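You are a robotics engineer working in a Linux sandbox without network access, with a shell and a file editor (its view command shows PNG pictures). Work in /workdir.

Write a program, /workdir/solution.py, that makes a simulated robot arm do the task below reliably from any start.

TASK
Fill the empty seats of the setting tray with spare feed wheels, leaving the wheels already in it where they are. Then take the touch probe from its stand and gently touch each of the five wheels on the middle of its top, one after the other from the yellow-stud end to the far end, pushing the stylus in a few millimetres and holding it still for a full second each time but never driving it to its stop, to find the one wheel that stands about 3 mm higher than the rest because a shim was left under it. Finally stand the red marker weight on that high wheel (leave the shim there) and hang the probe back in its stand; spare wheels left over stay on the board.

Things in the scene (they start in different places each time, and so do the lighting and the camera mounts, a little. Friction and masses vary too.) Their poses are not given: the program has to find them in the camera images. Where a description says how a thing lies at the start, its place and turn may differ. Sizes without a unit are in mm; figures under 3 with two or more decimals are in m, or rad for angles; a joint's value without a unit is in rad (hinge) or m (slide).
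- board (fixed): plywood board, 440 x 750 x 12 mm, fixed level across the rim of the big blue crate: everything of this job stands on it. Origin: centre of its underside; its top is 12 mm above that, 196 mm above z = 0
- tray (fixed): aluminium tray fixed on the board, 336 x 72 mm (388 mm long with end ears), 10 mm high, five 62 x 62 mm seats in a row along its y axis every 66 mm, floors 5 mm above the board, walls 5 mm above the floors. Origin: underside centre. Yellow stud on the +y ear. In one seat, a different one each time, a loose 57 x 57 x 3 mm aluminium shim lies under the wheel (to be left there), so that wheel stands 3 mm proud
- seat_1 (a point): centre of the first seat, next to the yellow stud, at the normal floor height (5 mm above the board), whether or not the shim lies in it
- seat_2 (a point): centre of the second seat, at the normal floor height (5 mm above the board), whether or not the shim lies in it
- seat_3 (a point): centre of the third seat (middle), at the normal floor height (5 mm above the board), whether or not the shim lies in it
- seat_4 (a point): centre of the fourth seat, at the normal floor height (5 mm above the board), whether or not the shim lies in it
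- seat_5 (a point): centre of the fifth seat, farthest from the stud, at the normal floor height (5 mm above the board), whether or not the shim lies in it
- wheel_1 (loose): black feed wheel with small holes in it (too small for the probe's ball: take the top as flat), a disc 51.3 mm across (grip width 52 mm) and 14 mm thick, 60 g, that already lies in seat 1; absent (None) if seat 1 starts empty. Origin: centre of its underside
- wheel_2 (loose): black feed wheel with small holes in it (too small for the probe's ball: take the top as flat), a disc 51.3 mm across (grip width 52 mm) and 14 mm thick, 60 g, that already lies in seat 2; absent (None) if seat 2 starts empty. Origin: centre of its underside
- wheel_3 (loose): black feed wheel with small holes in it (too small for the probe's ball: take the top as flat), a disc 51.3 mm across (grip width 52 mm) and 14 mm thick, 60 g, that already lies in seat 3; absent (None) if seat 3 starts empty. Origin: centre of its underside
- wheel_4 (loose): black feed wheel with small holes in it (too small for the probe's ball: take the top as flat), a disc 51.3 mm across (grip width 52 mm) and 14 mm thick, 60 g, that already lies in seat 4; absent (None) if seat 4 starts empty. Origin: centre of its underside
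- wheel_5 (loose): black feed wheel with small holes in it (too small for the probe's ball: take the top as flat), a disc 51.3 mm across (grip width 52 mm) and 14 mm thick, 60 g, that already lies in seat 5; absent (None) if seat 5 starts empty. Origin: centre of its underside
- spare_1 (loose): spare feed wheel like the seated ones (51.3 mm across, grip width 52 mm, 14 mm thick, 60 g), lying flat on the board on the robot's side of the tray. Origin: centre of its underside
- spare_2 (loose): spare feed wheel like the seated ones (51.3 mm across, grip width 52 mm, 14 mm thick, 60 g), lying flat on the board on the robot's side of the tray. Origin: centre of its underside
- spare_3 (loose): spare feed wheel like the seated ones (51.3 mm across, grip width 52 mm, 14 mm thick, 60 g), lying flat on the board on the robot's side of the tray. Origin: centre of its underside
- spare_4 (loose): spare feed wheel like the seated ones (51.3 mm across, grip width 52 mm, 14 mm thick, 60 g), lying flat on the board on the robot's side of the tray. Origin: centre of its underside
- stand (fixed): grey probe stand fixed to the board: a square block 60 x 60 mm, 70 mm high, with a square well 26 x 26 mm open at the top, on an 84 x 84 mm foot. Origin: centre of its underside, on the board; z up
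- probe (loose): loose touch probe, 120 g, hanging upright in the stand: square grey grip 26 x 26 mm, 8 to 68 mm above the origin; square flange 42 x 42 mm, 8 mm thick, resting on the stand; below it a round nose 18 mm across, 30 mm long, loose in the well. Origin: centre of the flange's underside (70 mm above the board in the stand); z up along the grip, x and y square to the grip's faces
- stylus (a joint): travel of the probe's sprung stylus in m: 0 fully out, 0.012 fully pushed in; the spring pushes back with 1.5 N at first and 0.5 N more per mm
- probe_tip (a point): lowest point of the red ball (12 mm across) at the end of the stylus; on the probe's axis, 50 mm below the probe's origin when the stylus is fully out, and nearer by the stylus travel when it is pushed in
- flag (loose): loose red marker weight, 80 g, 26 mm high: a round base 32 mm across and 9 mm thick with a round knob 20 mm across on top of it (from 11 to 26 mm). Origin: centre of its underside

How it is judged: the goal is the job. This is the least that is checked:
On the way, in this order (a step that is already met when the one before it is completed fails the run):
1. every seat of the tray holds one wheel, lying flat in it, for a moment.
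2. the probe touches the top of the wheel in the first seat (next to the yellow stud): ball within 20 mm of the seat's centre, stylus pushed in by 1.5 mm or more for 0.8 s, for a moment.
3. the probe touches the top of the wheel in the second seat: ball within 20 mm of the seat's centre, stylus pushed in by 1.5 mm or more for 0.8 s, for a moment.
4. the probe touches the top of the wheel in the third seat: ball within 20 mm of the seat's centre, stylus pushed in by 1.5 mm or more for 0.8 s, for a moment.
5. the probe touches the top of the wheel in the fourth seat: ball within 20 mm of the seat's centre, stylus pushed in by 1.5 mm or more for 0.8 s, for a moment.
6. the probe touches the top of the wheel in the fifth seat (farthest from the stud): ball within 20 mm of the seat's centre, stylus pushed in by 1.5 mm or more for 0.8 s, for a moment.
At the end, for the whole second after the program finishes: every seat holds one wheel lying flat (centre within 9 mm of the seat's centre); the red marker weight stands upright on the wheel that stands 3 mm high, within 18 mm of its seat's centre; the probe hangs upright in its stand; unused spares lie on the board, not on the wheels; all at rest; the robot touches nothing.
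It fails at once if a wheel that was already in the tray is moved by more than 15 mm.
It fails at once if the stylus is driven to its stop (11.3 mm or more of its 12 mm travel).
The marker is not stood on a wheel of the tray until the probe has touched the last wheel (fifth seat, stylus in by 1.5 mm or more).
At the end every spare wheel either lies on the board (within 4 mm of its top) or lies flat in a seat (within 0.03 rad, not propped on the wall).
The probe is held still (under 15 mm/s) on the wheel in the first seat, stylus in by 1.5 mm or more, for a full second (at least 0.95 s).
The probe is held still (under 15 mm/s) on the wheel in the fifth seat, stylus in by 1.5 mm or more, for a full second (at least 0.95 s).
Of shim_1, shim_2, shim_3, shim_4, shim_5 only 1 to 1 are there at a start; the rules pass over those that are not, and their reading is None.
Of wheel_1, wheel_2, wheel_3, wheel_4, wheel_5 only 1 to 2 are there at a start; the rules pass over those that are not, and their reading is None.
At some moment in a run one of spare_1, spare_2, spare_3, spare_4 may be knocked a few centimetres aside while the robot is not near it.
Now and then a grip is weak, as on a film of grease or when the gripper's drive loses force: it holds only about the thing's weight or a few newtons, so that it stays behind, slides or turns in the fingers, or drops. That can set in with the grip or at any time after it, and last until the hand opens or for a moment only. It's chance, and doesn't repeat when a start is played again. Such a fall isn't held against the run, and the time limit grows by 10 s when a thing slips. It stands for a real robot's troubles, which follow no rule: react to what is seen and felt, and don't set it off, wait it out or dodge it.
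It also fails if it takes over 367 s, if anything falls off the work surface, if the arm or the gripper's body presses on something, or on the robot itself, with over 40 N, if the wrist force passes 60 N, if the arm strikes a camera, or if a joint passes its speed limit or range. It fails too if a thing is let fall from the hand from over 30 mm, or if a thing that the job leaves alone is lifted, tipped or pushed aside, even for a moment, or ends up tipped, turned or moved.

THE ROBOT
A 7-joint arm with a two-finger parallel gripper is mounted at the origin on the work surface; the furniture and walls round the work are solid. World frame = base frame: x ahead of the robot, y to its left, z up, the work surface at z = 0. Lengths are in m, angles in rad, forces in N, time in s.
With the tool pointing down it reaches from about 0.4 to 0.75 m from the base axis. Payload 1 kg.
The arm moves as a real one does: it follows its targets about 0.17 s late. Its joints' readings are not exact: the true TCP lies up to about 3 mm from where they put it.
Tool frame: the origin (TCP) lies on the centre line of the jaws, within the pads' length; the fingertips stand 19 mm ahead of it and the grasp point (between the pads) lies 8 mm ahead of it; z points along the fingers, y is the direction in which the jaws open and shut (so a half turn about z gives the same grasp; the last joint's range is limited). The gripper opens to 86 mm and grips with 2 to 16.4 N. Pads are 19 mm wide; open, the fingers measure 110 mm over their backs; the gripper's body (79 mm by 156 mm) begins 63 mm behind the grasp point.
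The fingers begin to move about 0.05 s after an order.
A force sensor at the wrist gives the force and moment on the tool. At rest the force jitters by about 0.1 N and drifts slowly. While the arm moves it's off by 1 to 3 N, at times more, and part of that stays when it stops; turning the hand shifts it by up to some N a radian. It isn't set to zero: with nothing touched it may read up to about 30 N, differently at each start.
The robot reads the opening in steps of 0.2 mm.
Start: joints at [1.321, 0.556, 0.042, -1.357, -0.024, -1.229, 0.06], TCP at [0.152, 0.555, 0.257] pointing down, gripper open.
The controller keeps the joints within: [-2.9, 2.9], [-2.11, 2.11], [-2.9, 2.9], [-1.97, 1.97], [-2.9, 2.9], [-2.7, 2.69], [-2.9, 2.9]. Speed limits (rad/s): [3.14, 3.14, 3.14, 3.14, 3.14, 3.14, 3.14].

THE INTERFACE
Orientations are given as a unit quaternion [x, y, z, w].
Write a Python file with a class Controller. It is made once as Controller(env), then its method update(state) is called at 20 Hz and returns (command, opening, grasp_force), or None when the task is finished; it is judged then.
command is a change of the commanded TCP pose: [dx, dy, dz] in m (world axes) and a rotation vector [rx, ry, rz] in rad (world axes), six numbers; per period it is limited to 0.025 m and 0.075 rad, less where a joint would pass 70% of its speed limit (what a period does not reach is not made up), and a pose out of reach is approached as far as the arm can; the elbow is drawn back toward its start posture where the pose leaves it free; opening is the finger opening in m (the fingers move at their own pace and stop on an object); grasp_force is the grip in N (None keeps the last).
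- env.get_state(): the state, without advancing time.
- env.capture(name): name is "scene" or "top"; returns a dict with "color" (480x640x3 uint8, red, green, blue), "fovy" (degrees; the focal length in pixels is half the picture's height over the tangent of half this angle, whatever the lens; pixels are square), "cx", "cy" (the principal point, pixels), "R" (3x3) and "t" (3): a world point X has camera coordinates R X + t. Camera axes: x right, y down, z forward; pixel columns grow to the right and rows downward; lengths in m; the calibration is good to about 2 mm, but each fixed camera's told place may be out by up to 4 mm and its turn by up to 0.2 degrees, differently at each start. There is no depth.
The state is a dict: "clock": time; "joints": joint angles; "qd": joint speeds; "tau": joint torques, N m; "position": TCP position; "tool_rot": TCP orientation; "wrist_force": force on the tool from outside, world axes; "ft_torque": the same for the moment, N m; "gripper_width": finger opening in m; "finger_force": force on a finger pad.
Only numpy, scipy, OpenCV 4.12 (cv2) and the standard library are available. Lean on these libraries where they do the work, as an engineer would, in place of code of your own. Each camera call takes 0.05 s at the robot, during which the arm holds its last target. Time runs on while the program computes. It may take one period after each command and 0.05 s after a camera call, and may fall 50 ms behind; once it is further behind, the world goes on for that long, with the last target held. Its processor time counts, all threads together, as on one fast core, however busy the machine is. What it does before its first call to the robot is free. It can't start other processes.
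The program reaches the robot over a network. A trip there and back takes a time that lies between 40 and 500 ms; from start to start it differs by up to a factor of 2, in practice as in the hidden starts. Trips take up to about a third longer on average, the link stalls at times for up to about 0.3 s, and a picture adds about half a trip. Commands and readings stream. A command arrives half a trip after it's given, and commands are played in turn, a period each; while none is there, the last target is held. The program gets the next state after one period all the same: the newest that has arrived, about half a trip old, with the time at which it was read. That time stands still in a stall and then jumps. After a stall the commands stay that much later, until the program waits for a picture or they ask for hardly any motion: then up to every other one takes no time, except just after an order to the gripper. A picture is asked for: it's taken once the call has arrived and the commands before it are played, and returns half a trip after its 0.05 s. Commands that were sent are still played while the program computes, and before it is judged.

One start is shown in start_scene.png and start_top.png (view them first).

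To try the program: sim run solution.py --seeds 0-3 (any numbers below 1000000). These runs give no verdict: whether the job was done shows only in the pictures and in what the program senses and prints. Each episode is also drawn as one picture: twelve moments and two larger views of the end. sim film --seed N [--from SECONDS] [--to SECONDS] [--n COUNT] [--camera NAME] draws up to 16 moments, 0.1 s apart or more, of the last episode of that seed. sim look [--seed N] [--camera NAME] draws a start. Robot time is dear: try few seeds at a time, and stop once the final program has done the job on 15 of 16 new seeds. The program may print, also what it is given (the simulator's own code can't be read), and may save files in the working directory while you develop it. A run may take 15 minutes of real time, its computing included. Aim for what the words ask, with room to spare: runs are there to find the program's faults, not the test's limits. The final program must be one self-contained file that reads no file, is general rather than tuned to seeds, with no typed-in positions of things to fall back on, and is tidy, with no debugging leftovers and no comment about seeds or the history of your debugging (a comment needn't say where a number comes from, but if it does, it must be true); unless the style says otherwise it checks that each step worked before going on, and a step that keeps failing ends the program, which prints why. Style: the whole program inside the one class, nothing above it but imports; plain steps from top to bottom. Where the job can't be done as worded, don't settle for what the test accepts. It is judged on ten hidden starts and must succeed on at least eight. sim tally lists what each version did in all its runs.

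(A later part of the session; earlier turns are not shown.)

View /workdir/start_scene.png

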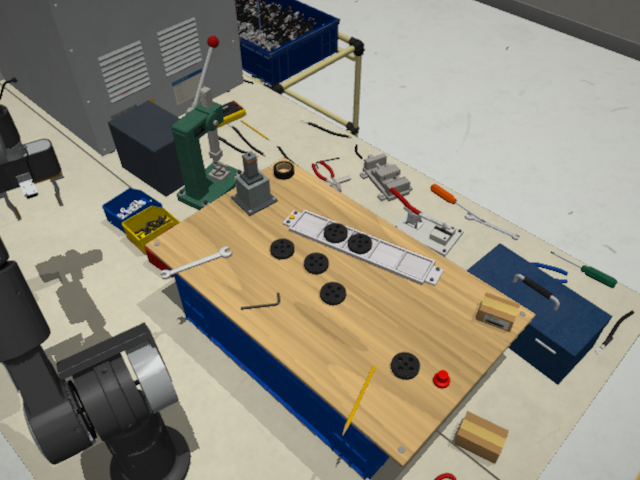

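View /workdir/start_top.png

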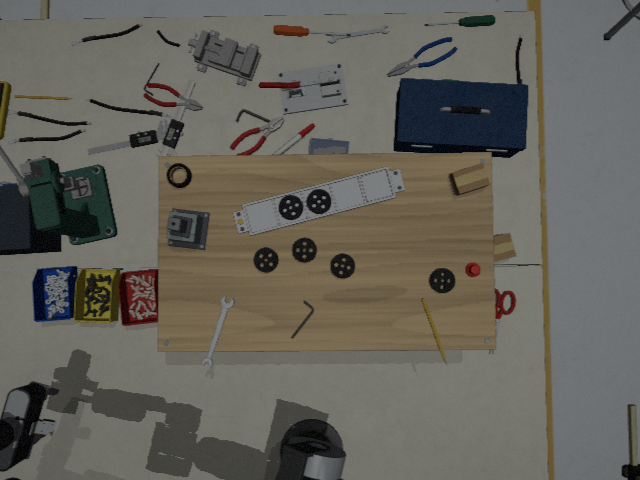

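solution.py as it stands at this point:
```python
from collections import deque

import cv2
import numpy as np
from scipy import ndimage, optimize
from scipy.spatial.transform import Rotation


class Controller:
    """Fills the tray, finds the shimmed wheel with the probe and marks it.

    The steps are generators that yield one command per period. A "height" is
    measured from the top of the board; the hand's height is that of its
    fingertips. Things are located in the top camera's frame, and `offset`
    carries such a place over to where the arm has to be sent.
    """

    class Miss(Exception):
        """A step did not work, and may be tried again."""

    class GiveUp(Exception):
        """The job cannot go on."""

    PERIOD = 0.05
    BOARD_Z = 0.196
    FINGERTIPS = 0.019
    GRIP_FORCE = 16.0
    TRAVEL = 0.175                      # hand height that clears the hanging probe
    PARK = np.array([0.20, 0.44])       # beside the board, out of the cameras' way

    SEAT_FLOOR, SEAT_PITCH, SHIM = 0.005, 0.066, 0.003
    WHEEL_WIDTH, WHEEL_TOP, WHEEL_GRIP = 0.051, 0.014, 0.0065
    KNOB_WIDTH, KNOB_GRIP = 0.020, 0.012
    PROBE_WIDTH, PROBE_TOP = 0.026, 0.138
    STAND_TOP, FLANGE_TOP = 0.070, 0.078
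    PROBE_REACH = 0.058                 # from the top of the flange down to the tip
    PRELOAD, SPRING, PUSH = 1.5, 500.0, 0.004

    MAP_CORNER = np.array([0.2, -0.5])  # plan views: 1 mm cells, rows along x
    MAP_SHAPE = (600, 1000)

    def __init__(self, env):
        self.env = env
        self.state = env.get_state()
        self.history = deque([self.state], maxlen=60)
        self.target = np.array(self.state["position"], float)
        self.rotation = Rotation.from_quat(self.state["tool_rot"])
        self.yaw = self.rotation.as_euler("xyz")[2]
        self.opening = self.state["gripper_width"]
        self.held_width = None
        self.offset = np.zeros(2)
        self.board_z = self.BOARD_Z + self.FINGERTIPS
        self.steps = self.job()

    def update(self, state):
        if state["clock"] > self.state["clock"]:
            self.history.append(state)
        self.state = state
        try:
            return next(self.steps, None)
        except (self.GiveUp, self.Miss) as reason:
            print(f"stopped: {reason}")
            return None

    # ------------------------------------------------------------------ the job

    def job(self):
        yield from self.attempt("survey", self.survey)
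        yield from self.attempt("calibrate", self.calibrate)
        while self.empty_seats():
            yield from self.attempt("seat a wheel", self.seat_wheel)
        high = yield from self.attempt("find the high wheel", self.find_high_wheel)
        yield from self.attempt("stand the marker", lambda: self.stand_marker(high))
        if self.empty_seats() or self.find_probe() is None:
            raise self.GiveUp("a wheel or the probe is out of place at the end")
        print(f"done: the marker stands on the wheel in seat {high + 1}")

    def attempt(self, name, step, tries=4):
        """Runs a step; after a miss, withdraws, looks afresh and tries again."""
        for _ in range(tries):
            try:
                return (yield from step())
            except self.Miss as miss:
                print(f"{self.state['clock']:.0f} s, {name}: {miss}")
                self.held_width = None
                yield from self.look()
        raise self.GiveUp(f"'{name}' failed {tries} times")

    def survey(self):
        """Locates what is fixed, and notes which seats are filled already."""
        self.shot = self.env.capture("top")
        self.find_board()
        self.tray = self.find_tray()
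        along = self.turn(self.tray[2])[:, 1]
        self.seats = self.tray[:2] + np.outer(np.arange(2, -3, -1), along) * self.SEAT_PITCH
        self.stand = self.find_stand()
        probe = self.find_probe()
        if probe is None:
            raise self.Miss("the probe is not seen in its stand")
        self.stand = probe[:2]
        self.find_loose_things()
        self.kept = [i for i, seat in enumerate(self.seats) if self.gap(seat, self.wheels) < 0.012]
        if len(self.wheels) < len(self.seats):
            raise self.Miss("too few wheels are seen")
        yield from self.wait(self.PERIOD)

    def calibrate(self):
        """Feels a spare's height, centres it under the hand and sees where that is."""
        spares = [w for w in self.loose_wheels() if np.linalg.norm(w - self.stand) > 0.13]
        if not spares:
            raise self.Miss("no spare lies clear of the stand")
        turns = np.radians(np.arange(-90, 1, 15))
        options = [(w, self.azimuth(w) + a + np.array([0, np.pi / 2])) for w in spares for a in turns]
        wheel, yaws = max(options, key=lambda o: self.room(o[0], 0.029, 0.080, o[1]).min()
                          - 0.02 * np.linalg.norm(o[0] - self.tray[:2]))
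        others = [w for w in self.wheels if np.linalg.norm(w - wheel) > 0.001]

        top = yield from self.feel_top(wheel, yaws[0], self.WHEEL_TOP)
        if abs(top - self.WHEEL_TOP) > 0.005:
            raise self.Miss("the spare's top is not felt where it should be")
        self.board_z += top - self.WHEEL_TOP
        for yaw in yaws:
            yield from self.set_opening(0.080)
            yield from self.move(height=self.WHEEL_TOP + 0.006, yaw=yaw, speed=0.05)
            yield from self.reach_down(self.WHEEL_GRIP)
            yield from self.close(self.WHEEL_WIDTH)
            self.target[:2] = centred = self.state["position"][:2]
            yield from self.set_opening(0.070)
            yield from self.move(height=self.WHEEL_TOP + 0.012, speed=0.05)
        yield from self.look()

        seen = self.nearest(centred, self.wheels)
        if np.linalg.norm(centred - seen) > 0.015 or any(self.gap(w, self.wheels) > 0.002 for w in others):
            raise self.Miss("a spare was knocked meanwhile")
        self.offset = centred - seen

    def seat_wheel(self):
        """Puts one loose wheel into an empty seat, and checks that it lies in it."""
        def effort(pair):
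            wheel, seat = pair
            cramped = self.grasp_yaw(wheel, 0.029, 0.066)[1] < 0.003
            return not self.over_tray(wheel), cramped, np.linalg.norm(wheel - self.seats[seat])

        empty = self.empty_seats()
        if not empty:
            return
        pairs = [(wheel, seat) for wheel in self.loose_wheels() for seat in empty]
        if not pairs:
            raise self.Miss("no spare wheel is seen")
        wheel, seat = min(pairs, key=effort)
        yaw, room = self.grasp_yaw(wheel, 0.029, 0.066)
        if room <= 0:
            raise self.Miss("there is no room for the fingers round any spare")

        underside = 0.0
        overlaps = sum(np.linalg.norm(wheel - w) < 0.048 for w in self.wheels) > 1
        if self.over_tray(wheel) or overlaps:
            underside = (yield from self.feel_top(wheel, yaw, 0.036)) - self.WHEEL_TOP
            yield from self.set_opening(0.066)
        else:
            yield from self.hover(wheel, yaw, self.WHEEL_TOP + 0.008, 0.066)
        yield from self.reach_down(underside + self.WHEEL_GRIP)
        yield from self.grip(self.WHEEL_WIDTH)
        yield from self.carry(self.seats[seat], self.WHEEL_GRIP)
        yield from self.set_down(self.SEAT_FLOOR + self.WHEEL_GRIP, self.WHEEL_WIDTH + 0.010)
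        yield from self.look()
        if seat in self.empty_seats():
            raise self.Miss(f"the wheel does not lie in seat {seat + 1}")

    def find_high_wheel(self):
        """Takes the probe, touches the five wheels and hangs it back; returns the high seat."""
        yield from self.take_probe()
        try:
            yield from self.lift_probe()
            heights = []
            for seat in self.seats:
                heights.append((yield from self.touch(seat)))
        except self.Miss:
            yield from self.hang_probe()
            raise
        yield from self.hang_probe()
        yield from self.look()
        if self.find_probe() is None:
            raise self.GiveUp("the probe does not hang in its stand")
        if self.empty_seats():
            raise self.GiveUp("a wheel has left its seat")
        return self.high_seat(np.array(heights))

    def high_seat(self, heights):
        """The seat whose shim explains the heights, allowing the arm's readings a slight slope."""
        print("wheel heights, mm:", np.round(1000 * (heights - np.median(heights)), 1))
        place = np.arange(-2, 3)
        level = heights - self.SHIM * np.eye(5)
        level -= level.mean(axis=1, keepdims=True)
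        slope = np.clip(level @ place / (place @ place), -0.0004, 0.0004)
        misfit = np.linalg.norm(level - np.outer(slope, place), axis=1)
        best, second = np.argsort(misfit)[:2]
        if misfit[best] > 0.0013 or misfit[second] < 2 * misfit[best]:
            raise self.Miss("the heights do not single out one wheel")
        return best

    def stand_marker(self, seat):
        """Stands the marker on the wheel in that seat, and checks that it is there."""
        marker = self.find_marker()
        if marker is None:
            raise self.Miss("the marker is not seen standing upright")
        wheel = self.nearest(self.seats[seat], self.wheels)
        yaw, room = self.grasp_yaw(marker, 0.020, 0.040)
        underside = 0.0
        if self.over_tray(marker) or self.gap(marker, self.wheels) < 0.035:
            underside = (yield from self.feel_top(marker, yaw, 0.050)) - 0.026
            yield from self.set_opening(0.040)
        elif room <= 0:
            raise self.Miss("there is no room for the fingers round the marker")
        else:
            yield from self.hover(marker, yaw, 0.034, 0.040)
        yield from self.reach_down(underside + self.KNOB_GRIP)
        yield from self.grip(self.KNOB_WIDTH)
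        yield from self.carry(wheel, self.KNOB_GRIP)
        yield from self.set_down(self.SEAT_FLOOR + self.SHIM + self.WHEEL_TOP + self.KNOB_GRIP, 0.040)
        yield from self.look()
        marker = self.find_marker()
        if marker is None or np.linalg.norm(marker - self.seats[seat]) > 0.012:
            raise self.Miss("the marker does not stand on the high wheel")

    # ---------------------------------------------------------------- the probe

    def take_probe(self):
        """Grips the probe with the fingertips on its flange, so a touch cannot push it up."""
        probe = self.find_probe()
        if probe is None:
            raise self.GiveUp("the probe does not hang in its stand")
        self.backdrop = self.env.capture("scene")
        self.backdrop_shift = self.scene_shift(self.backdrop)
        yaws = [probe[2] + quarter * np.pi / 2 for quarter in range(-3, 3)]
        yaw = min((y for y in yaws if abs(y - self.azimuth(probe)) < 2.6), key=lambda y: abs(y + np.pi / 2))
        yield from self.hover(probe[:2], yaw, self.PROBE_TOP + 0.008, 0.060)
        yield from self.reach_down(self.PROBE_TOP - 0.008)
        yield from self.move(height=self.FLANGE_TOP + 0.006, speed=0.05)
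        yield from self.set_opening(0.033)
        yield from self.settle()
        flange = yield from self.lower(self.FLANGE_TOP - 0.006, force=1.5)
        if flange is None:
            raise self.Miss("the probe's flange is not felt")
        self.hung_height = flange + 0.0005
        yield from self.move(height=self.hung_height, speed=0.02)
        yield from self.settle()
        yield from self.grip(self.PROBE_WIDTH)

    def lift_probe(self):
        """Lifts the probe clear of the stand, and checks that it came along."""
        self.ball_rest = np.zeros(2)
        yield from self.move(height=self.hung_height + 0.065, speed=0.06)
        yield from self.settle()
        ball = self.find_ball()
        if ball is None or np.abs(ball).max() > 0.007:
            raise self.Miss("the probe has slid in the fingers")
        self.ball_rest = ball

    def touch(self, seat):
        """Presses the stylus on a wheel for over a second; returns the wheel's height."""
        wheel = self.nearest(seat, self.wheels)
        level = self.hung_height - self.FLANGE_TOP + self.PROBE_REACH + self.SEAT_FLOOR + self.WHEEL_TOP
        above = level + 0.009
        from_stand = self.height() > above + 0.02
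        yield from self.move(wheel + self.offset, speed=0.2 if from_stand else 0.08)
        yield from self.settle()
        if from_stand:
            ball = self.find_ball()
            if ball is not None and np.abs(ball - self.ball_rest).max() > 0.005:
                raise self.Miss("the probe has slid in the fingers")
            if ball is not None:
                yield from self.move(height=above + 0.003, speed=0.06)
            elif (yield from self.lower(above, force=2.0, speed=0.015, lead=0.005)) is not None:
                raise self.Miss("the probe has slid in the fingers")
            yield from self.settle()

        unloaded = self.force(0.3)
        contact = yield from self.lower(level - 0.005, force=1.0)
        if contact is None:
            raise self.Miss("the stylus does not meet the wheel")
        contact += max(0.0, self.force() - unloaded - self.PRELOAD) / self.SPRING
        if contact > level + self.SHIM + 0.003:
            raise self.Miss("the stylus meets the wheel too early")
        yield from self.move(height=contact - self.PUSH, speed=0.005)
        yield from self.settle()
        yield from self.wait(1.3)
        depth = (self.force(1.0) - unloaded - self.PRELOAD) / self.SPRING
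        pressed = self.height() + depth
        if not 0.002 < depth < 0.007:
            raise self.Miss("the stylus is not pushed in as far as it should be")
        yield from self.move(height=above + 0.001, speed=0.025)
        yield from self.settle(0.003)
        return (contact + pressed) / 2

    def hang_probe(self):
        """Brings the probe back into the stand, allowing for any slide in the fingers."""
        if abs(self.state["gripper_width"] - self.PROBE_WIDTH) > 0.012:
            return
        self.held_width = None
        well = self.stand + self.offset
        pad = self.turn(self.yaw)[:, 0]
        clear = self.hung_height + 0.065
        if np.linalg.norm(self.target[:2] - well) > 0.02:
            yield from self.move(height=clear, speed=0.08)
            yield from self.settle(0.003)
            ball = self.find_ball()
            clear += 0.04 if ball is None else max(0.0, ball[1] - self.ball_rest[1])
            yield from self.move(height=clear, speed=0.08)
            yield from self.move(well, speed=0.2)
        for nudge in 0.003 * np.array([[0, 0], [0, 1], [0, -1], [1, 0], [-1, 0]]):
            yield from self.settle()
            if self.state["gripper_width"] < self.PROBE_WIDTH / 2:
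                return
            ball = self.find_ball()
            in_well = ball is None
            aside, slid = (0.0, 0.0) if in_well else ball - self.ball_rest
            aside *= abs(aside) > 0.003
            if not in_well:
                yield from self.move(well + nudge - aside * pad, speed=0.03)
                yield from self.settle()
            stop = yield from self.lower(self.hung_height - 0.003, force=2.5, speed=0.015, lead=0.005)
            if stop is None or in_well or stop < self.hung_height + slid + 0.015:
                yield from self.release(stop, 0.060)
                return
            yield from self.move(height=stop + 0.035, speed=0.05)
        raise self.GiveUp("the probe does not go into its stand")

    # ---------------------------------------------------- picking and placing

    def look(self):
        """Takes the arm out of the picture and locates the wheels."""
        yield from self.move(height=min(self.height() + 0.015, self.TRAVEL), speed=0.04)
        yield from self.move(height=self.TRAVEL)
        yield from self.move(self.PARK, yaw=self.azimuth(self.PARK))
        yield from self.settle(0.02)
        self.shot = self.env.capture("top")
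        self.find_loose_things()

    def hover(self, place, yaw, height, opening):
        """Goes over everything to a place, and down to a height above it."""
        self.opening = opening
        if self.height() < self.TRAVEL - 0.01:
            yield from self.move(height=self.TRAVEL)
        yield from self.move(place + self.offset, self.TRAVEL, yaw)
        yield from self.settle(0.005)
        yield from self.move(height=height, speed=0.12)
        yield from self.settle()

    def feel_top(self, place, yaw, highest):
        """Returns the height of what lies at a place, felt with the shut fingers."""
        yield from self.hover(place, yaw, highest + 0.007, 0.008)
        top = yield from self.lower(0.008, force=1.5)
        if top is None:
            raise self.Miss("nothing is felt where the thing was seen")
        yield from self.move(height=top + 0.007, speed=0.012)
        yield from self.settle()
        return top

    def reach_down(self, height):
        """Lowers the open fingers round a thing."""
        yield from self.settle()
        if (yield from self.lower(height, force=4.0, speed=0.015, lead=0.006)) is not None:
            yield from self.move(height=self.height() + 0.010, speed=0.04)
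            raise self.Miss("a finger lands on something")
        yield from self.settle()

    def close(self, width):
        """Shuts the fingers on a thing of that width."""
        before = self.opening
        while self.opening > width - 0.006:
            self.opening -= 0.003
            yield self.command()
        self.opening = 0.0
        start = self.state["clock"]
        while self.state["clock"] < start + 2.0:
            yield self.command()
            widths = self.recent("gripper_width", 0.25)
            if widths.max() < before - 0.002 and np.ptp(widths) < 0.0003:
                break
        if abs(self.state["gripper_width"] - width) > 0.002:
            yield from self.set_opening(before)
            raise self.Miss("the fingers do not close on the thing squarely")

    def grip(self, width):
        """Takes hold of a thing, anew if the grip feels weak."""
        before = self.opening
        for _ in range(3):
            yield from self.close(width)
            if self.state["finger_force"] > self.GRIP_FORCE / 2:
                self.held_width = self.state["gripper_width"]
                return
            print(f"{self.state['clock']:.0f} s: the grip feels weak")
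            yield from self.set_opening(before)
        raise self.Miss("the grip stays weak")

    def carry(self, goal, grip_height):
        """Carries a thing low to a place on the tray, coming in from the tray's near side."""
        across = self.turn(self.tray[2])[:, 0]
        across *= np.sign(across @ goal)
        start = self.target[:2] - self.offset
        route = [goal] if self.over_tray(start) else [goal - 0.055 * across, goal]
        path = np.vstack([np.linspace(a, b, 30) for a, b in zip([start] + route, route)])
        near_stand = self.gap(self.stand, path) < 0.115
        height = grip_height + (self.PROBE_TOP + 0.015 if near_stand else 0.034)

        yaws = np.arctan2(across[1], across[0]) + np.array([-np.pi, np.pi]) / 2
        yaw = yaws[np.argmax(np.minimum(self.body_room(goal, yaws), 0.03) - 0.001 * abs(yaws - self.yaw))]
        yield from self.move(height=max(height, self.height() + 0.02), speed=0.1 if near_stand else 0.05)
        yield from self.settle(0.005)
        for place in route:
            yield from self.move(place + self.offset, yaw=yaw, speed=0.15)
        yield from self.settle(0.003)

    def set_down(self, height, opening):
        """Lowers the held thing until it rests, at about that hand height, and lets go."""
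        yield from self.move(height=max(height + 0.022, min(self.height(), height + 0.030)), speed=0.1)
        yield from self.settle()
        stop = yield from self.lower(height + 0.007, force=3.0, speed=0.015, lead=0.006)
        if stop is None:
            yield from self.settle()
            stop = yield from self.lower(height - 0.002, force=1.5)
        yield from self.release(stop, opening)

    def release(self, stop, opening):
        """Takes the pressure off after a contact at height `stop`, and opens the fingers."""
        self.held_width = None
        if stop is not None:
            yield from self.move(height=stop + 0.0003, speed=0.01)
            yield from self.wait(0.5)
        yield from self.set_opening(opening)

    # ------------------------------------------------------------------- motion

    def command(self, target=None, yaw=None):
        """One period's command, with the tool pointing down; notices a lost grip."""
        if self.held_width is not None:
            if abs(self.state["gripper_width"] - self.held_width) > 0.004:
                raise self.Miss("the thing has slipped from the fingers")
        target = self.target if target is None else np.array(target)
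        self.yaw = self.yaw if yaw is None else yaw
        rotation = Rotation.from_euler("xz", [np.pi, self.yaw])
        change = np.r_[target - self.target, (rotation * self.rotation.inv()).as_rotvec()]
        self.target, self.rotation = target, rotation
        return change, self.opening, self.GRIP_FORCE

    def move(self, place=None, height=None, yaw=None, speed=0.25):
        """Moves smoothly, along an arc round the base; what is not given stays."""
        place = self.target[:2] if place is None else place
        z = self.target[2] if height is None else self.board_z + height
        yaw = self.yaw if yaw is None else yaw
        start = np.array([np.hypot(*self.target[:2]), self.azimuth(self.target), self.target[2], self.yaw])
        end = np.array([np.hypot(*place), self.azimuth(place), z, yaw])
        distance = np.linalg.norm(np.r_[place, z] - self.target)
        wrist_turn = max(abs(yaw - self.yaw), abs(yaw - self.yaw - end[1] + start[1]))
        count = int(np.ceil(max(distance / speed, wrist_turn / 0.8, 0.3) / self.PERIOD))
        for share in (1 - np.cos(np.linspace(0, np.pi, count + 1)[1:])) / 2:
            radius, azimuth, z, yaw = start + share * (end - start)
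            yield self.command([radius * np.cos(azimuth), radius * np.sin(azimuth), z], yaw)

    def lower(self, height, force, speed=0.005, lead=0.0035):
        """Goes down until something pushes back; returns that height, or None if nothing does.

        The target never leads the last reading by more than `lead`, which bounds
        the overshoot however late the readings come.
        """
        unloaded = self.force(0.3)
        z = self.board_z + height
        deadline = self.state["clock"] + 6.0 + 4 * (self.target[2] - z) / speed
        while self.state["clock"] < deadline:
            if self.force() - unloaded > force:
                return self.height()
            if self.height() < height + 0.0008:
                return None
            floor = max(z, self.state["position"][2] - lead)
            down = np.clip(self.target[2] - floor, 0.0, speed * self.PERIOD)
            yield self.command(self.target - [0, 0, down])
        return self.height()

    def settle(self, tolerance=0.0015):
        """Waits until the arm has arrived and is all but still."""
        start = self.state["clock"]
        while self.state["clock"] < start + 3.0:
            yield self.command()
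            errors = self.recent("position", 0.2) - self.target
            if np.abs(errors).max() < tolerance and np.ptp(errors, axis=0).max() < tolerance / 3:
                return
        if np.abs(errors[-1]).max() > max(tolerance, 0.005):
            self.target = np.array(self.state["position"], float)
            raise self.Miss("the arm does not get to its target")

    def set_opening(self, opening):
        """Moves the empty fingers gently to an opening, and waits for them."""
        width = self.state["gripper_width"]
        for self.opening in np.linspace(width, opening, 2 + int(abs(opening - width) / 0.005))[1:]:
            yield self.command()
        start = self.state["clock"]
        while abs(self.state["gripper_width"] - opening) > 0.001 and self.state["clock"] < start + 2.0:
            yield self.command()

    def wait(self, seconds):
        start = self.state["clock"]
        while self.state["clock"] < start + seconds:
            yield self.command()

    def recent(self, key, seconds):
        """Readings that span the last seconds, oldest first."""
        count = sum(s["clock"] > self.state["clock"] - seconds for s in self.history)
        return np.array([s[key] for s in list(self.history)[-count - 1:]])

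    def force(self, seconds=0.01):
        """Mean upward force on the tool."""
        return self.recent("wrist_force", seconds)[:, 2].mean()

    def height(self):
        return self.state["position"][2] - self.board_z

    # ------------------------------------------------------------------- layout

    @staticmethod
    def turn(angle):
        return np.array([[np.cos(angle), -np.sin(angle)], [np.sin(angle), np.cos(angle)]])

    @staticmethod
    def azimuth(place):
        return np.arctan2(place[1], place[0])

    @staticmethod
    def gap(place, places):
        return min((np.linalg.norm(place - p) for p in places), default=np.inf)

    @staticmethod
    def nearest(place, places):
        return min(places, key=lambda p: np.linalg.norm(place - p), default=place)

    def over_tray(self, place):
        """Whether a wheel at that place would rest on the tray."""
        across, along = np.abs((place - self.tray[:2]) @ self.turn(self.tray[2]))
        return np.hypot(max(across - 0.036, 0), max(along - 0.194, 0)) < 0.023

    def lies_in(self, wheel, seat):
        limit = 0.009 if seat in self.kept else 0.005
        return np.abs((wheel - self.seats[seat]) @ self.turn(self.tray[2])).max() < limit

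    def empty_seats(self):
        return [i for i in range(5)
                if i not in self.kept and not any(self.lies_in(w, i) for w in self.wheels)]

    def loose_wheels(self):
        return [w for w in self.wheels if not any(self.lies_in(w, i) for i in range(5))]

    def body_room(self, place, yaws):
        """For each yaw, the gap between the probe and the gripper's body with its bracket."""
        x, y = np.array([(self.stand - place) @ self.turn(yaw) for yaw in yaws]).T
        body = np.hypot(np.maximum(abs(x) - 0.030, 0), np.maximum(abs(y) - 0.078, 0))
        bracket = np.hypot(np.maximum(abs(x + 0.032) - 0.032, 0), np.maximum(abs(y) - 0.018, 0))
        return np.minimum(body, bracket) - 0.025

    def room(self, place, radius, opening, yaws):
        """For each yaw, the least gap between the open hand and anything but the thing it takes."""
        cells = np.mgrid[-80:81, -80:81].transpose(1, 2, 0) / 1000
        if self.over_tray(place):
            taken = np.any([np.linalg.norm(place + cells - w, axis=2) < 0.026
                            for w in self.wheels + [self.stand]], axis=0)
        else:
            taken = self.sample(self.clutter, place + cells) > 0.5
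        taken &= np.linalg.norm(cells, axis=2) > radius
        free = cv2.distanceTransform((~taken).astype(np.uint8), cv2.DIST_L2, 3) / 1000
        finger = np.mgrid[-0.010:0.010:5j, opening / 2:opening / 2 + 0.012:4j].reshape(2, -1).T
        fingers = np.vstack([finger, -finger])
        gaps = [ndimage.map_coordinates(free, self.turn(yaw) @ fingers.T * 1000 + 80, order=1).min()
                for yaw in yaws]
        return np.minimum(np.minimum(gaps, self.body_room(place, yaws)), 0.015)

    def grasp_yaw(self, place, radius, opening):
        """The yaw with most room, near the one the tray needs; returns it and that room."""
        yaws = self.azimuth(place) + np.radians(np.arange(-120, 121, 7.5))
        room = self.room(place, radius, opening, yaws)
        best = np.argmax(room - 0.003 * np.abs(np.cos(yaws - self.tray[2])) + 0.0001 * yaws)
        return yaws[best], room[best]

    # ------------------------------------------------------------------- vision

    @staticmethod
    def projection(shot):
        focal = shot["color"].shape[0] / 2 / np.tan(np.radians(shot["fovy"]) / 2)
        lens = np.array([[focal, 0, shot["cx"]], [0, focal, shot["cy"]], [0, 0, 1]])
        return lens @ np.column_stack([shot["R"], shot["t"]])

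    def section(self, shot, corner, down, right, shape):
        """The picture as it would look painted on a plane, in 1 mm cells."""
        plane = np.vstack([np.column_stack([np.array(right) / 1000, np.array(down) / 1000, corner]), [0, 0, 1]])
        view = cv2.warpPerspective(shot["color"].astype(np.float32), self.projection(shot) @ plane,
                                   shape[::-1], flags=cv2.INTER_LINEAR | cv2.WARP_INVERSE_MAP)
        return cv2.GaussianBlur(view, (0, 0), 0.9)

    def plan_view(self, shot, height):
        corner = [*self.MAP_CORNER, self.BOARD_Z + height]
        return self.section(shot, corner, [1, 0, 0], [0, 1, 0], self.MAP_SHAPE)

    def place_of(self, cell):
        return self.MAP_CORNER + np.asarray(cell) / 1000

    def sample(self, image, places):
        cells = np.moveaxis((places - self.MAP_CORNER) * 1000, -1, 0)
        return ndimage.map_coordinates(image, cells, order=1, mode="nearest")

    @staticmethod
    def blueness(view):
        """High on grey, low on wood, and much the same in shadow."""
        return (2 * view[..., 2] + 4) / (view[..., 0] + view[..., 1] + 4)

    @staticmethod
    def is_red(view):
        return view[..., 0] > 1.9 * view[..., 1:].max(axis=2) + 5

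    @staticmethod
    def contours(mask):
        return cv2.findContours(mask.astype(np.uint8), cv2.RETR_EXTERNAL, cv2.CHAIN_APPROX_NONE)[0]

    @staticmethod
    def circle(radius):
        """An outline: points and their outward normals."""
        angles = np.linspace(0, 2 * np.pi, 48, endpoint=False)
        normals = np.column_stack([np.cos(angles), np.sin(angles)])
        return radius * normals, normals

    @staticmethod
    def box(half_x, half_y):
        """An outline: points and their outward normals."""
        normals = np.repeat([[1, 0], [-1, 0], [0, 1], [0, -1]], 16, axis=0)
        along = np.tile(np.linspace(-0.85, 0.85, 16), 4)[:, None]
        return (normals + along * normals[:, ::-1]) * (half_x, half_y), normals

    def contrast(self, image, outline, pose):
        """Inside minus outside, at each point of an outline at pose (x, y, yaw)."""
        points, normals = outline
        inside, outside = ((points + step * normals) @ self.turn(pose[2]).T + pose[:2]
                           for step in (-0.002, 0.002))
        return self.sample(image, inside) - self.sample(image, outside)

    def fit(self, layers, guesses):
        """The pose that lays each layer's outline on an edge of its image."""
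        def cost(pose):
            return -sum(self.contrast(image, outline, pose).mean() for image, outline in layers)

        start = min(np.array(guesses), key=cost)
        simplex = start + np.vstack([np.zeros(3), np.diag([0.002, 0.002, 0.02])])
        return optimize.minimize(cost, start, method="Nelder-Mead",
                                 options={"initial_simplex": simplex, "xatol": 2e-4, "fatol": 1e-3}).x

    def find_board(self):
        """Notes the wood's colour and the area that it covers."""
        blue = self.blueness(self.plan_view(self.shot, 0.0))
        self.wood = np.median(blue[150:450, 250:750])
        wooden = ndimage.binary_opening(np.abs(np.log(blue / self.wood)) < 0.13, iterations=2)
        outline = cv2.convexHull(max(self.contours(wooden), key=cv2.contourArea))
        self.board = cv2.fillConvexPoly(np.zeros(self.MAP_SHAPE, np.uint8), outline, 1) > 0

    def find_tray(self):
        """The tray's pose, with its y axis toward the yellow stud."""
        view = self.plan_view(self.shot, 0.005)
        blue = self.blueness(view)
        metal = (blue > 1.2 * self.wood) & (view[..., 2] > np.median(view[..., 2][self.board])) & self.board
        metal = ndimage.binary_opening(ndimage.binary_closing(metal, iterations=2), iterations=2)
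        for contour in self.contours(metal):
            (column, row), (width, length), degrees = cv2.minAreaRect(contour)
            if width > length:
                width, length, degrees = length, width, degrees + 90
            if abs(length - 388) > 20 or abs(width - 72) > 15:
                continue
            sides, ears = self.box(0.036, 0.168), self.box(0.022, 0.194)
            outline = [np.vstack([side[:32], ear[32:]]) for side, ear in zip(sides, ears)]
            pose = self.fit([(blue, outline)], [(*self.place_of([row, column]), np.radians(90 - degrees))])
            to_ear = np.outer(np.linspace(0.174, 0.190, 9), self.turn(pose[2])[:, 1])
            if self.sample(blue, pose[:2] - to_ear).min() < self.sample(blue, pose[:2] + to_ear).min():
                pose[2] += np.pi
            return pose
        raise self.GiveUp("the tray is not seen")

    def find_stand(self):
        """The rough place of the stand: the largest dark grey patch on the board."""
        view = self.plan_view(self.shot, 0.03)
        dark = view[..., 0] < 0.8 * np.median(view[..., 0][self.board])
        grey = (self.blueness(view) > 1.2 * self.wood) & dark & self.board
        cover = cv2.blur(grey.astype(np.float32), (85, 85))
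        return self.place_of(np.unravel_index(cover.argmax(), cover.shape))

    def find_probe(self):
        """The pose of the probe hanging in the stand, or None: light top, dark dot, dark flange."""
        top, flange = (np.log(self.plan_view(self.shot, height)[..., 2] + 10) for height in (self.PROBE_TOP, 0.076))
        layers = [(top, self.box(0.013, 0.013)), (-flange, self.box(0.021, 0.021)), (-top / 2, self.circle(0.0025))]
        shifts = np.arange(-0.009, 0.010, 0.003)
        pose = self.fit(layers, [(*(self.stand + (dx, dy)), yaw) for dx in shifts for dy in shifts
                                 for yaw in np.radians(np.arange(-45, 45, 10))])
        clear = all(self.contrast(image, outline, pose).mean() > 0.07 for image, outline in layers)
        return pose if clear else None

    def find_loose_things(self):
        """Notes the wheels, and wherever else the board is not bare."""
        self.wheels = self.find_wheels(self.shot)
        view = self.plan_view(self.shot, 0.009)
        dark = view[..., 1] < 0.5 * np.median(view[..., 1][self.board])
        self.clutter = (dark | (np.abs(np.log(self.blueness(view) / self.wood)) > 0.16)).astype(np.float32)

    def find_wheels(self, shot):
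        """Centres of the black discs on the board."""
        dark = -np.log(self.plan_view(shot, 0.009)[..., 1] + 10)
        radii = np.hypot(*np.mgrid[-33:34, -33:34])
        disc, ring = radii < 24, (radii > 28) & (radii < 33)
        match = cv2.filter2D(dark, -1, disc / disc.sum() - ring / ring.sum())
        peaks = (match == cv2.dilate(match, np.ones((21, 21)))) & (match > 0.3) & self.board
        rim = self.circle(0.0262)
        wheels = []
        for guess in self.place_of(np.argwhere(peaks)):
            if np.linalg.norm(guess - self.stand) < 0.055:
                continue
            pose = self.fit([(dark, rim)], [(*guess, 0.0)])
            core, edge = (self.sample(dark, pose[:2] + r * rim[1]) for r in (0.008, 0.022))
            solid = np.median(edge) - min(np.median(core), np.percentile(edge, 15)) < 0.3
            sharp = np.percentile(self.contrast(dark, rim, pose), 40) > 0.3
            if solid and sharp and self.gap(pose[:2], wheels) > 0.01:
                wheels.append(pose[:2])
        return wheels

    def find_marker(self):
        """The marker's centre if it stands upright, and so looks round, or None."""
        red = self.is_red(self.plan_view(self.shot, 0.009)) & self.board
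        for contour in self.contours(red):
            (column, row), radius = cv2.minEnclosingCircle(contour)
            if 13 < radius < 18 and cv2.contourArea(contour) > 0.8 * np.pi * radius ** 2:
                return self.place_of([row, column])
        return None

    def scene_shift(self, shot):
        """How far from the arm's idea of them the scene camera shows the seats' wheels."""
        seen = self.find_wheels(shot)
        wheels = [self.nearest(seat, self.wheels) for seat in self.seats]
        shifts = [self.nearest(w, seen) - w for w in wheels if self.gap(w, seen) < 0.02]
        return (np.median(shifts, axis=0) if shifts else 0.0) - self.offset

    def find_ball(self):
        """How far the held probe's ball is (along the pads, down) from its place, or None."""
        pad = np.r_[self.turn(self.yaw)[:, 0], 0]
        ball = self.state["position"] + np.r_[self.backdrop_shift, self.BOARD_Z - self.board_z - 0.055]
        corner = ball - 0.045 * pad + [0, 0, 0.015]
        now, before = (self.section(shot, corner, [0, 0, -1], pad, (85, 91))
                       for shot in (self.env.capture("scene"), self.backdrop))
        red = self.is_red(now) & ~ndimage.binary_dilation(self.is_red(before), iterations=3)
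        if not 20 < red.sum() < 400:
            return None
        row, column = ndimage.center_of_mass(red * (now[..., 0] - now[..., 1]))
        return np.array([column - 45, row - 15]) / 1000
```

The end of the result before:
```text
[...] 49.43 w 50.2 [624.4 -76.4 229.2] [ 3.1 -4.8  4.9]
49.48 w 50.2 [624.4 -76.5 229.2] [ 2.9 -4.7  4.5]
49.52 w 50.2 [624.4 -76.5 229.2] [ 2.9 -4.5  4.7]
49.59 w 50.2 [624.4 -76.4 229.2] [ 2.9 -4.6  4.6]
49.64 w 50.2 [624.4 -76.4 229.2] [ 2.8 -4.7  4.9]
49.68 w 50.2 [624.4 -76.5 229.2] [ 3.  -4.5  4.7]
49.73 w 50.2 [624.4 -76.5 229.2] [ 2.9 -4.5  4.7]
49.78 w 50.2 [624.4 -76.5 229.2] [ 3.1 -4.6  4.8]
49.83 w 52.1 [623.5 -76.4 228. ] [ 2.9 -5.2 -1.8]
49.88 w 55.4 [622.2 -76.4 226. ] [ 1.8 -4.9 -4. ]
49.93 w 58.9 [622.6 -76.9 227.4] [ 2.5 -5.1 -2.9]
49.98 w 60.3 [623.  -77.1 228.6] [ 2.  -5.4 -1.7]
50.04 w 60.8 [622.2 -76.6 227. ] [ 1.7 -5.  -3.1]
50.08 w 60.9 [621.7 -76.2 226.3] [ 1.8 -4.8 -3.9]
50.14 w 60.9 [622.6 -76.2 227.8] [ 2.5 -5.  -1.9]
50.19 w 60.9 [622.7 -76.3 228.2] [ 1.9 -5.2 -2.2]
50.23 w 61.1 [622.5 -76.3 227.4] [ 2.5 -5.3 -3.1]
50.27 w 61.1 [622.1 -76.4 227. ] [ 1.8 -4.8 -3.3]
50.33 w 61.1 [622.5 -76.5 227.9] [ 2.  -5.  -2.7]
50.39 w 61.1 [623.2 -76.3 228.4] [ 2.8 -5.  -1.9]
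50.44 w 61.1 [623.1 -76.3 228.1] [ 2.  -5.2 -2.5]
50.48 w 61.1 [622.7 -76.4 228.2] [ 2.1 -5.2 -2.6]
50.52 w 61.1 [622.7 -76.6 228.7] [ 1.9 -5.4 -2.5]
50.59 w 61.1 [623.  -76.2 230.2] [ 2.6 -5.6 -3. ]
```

```bash
cd /workdir; cat > ed.py <<'E'
s=open('solution.py').read()
def rep(a,b):
    global s
    assert s.count(a)==1,(s.count(a),a); s=s.replace(a,b)
def between(a,b,new):
    global s
    i=s.index(a);j=s.index(b,i);s=s[:i]+new+s[j:]
def save(): open('solution.py','w').write(s); open('dev.py','w').write(s+open('wrap.txt').read())
E
sed -i "s/st\['finger_force'\]<8/st['finger_force']<14.5/" wrap.txt
python3 - <<'E'
from ed import *
rep("    GRIP_FORCE = 16.0\n","    GRIP_FORCE, FIRM_GRIP = 16.0, 14.5\n")
rep('> self.GRIP_FORCE / 2:','> self.FIRM_GRIP:')
between("    def set_down(","    # ------------------------------------------------------------------- motion",'''    def set_down(self, height, opening):
        """Lowers the held thing until it rests, at that hand height or above, and lets go."""
        if self.height() > height + 0.035:
            yield from self.move(height=height + 0.030, speed=0.12)
            yield from self.settle()
        stop = yield from self.lower(height + 0.005, force=3.0, speed=0.015, lead=0.007)
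        if stop is None:
            yield from self.settle()
            stop = yield from self.lower(height + 0.0005, force=1.5)
        yield from self.release(stop, opening)

    def release(self, stop, opening):
        """Opens the fingers; after a contact at height `stop`, first takes the pressure off."""
        self.held_width = None
        if stop is not None:
            yield from self.move(height=stop + 0.001, speed=0.01)
            while self.force() - self.unloaded > 2.0 and self.target[2] < self.board_z + stop + 0.004:
                yield self.command(self.target + [0, 0, 0.0001])
        yield from self.settle()
        yield from self.set_opening(opening)

''')
rep('''        unloaded = self.force(0.3)
        z = self.board_z''','''        self.unloaded = self.force(0.3)
        z = self.board_z''')
rep("if self.force() - unloaded > force:","if self.force() - self.unloaded > force:")
rep('''        unloaded = self.force(0.3)
        contact =''','''        contact =''')
rep("self.force() - unloaded - self.PRELOAD","self.force() - self.unloaded - self.PRELOAD")
rep("self.force(1.0) - unloaded -","self.force(1.0) - self.unloaded -")
rep('''        yield from self.move(height=above + 0.001, speed=0.025)
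        yield from self.settle(0.003)
''','''        yield from self.move(height=contact + 0.001, speed=0.006)
        yield from self.move(height=above, speed=0.025)
        yield from self.settle(0.003)
''')
rep("above = level + 0.009","above = level + 0.008")
rep("        yield from self.wait(1.3)\n","        yield from self.wait(1.25)\n")
rep("self.lower(self.hung_height - 0.003, force=2.5, speed=0.015, lead=0.005)","self.lower(self.hung_height + 0.0005, force=2.2, speed=0.015, lead=0.006)")
# seats stay counted once checked
rep('''            raise self.Miss(f"the wheel does not lie in seat {seat + 1}")
''','''            raise self.Miss(f"the wheel does not lie in seat {seat + 1}")
        self.filled.append(seat)
''')
between("    def lies_in(","    def body_room(",'''    def lies_in(self, wheel, seat):
        """A new wheel has to be clear of the walls; one known to be in may have slid up to them."""
        limit = 0.008 if seat in self.filled else 0.0045
        return np.abs((wheel - self.seats[seat]) @ self.turn(self.tray[2])).max() < limit

    def empty_seats(self):
        return [i for i in range(5) if not any(self.lies_in(w, i) for w in self.wheels)]

    def loose_wheels(self):
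        return [w for w in self.wheels if not any(self.lies_in(w, i) for i in range(5))]

''')
rep("self.kept = [","self.filled = [")
rep('''        empty = self.empty_seats()
        if not empty:''','''        empty = [seat for seat in self.empty_seats() if seat not in self.filled]
        if not empty:''')
rep('''        while self.empty_seats():
''','''        while set(self.empty_seats()) - set(self.filled):
''')
# quicker travel
rep("yaw=None, speed=0.25):","yaw=None, speed=0.3):")
rep("wrist_turn / 0.8","wrist_turn / 1.0")
rep('''        for share in (1 - np.cos(np.linspace(0, np.pi, count + 1)[1:])) / 2:
''','''        pace = np.minimum(np.sin(np.linspace(0, np.pi, count + 2)[1:-1]), 0.7)
        for share in np.cumsum(pace) / pace.sum():
''')
rep('''        distance = np.linalg.norm(np.r_[place, z] - self.target)
''','''        distance = np.linalg.norm((end - start)[:3] * [1, max(start[0], end[0]), 1])
''')
rep('''        yield from self.move(height=self.TRAVEL)
        yield from self.move(self.PARK, yaw=self.azimuth(self.PARK))
''','''        yield from self.move(height=self.TRAVEL, speed=0.2)
        yield from self.move(self.PARK, yaw=np.clip(self.yaw, *self.azimuth(self.PARK) + [-1.2, 1.2]))
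''')
rep('''            yield from self.move(height=self.TRAVEL)
''','''            yield from self.move(height=self.TRAVEL, speed=0.2)
''')
rep('''        yield from self.settle(0.005)
        yield from self.move(height=height, speed=0.12)''','''        yield from self.settle(0.015)
        yield from self.move(height=height, speed=0.15)''')
rep('''        yield from self.move(height=max(height, self.height() + 0.02), speed=0.1 if near_stand else 0.05)
        yield from self.settle(0.005)
''','''        yield from self.move(height=max(height, self.height() + 0.02), speed=0.1 if near_stand else 0.05)
        yield from self.settle(0.012)
''')
save()
E
sed -i 's/c.kept/c.filled/' offline.py; time sim run dev.py --seeds 2-7
```

```text
seed 2: ran (223.69 s, 1.95 s of it while the program computed)
  peaks (forces smoothed over 0.04 s; joint_speed as a share of its limit): {'wrist_N': 12.59, 'joint_speed': 0.38}
  printed:
    logs/50efe0.pkl
      dbg 0.0 probe [560.2, 196.9, 48.2]
      dbg 30.5 offset [-5.6, -1.5] dz -0.5
      dbg 47.8 release 14.5
      dbg 55.7 seated [[0.3, 1.2]] n 5.0
      dbg 71.4 release None
      dbg 76.5 seated [[-0.4, -0.3]] n 5.0
      dbg 92.6 release None
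      dbg 97.7 seated [[-0.1, -0.4]] n 5.0
      dbg 116.7 release None
      dbg 121.9 seated [[-0.1, -1.4]] n 5.0
      dbg 121.9 probe [560.2, 196.8, 48.0]
      dbg 135.8 hung 78.3
      dbg 137.6 ball [-0.5, -4.0]
      dbg 139.8 ball [0.4, -3.7]
      dbg 182.7 ball [0.4, -2.9]
      dbg 186.6 ball [-1.5, -3.1]
      dbg 193.9 release None
      dbg 198.1 probe [559.3, 196.7, 40.6]
    wheel heights, mm: [ 0.  -0.2 -0.3  0.1  2.7]
      dbg 215.9 release None
      dbg 221.5 marker [1.0, 0.8]
      dbg 221.5 probe [559.2, 196.6, 32.8]
    done: the marker stands on the wheel in seat 5
seed 3: ran (192.54 s, 2.0 s of it while the program computed)
  peaks (forces smoothed over 0.04 s; joint_speed as a share of its limit): {'wrist_N': 12.72, 'joint_speed': 0.4}
  printed:
    logs/5abaa7.pkl
      dbg 0.0 probe [397.5, -352.8, 156.8]
      dbg 28.0 offset [-1.1, 2.9] dz -0.5
      dbg 45.0 release None
      dbg 50.3 seated [[0.9, -0.8]] n 6.0
      dbg 64.1 release 14.6
      dbg 71.2 seated [[0.6, 2.3]] n 6.0
      dbg 86.6 release None
      dbg 91.3 seated [[1.2, 0.3]] n 6.0
      dbg 91.3 probe [397.5, -353.0, 156.1]
      dbg 105.5 hung 78.4
      dbg 107.3 ball [-1.0, -3.2]
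      dbg 111.8 ball [-2.4, -3.1]
      dbg 153.6 ball [-1.7, -4.5]
      dbg 157.4 ball [-0.8, -3.3]
      dbg 164.6 release None
      dbg 170.3 probe [398.4, -352.5, 164.6]
    wheel heights, mm: [ 3.  -0.3 -0.3  0.   0. ]
      dbg 185.8 release None
      dbg 190.2 marker [1.9, 5.8]
      dbg 190.2 probe [398.4, -352.6, 164.6]
    done: the marker stands on the wheel in seat 1
seed 4: ran (202.41 s, 1.85 s of it while the program computed)
  peaks (forces smoothed over 0.04 s; joint_speed as a share of its limit): {'wrist_N': 15.04, 'joint_speed': 0.42}
  printed:
    logs/5ea21e.pkl
      dbg 0.0 probe [452.1, -326.4, -150.1]
      dbg 30.9 offset [2.4, -1.8] dz -0.5
      dbg 47.4 release None
      dbg 52.3 seated [[-0.2, -0.4]] n 6.0
      dbg 68.0 release None
      dbg 72.6 seated [[0.1, 0.2]] n 6.0
      dbg 89.0 release 14.8
      dbg 97.1 seated [[-1.1, -0.7]] n 6.0
      dbg 97.1 probe [452.2, -326.4, -147.8]
      dbg 111.0 hung 78.3
      dbg 112.9 ball [2.3, -6.4]
      dbg 117.2 ball [-0.8, -3.8]
      dbg 160.6 ball [1.0, -5.6]
      dbg 163.9 ball [1.4, -3.6]
      dbg 171.5 release None
      dbg 177.2 probe [451.4, -326.1, -148.8]
    wheel heights, mm: [ 0.4 -0.2 -0.2  0.   2.9]
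      dbg 194.8 release None
      dbg 199.8 marker [-1.4, -0.9]
      dbg 199.8 probe [451.4, -326.1, -148.3]
    done: the marker stands on the wheel in seat 5
seed 5: ran (208.58 s, 1.77 s of it while the program computed)
  peaks (forces smoothed over 0.04 s; joint_speed as a share of its limit): {'wrist_N': 12.21, 'joint_speed': 0.4}
  printed:
    logs/1b6a10.pkl
      dbg 0.0 probe [425.5, -344.9, -87.4]
      dbg 30.8 offset [-1.0, -1.2] dz -0.5
      dbg 47.2 release None
      dbg 52.5 seated [[-0.3, 1.0]] n 6.0
      dbg 70.8 release None
      dbg 76.4 seated [[-0.1, -0.7]] n 6.0
      dbg 92.7 release 14.7
      dbg 100.0 seated [[-0.3, 1.4]] n 6.0
      dbg 100.0 probe [425.5, -344.7, -88.2]
      dbg 115.1 hung 78.4
      dbg 117.0 ball [2.2, -3.6]
      dbg 121.8 ball [-0.6, -2.6]
      dbg 166.3 ball [0.3, -3.5]
      dbg 170.2 ball [2.0, -4.7]
      dbg 178.2 release None
      dbg 184.1 probe [425.5, -345.0, -83.5]
    wheel heights, mm: [ 2.6  0.1  0.  -0.7 -0.4]
      dbg 200.9 release None
      dbg 205.9 marker [2.9, 4.9]
      dbg 205.9 probe [425.6, -344.9, -82.6]
    done: the marker stands on the wheel in seat 1
seed 6: ran (246.47 s, 1.54 s of it while the program computed)
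  peaks (forces smoothed over 0.04 s; joint_speed as a share of its limit): {'wrist_N': 12.77, 'joint_speed': 0.41}
  printed:
    logs/4f3bb6.pkl
      dbg 0.0 probe [538.6, -341.8, 126.4]
    29 s, calibrate: a spare was knocked meanwhile
      dbg 59.3 offset [-2.6, 1.7] dz -0.6
      dbg 74.9 release None
      dbg 79.8 seated [[0.2, 0.6]] n 5.0
      dbg 95.3 release None
      dbg 101.0 seated [[0.7, 0.4]] n 5.0
      dbg 117.8 release None
      dbg 123.6 seated [[0.7, 0.5]] n 5.0
      dbg 139.2 release 14.7
      dbg 147.0 seated [[0.5, 0.6]] n 5.0
      dbg 147.0 probe [538.5, -341.7, 120.9]
      dbg 160.3 hung 78.4
      dbg 162.0 ball [0.7, -4.5]
      dbg 165.4 ball [-0.9, -5.0]
      dbg 207.0 ball [0.0, -5.3]
      dbg 209.6 ball [0.8, -4.1]
      dbg 216.1 release None
      dbg 222.1 probe [539.4, -341.6, 117.9]
    wheel heights, mm: [ 0.  -0.9  2.6 -0.2  0. ]
      dbg 239.3 release None
      dbg 244.3 marker [2.2, -1.0]
      dbg 244.3 probe [539.5, -341.8, 129.9]
    done: the marker stands on the wheel in seat 3
seed 7: ran (245.97 s, 2.05 s of it while the program computed)
  peaks (forces smoothed over 0.04 s; joint_speed as a share of its limit): {'wrist_N': 12.8, 'joint_speed': 0.42}
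  printed:
    logs/8c1a60.pkl
      dbg 0.0 probe [531.0, 224.1, -138.2]
    32 s, calibrate: a spare was knocked meanwhile
      dbg 63.7 offset [-3.5, -0.9] dz -0.5
      dbg 80.3 release None
      dbg 85.3 seated [[0.0, 0.4]] n 6.0
      dbg 104.0 release None
      dbg 109.4 seated [[0.4, 0.5]] n 6.0
      dbg 128.7 release None
      dbg 133.5 seated [[-0.7, 0.6]] n 6.0
      dbg 133.5 probe [531.0, 224.2, -146.5]
      dbg 147.8 hung 78.3
      dbg 149.7 ball [1.0, -5.5]
      dbg 152.2 ball None
      dbg 203.2 ball [-0.2, -4.0]
      dbg 207.1 ball [-0.5, -3.7]
      dbg 215.6 release None
      dbg 219.9 probe [529.9, 224.2, -145.3]
    wheel heights, mm: [ 0.  -0.  -0.4  0.1  2.7]
      dbg 238.0 release None
      dbg 243.5 marker [1.2, -0.9]
      dbg 243.5 probe [529.8, 224.3, -148.8]
    done: the marker stands on the wheel in seat 5
seed 2 drawn, picture: /workdir/pics/film_28_2.png
seed 3 drawn, picture: /workdir/pics/film_28_3.png
seed 4 drawn, picture: /workdir/pics/film_28_4.png
seed 5 drawn, picture: /workdir/pics/film_28_5.png
seed 6 drawn, picture: /workdir/pics/film_28_6.png
seed 7 drawn, picture: /workdir/pics/film_28_7.png
6 run

real	9m27.181s
user	0m0.034s
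sys	0m0.016s
```

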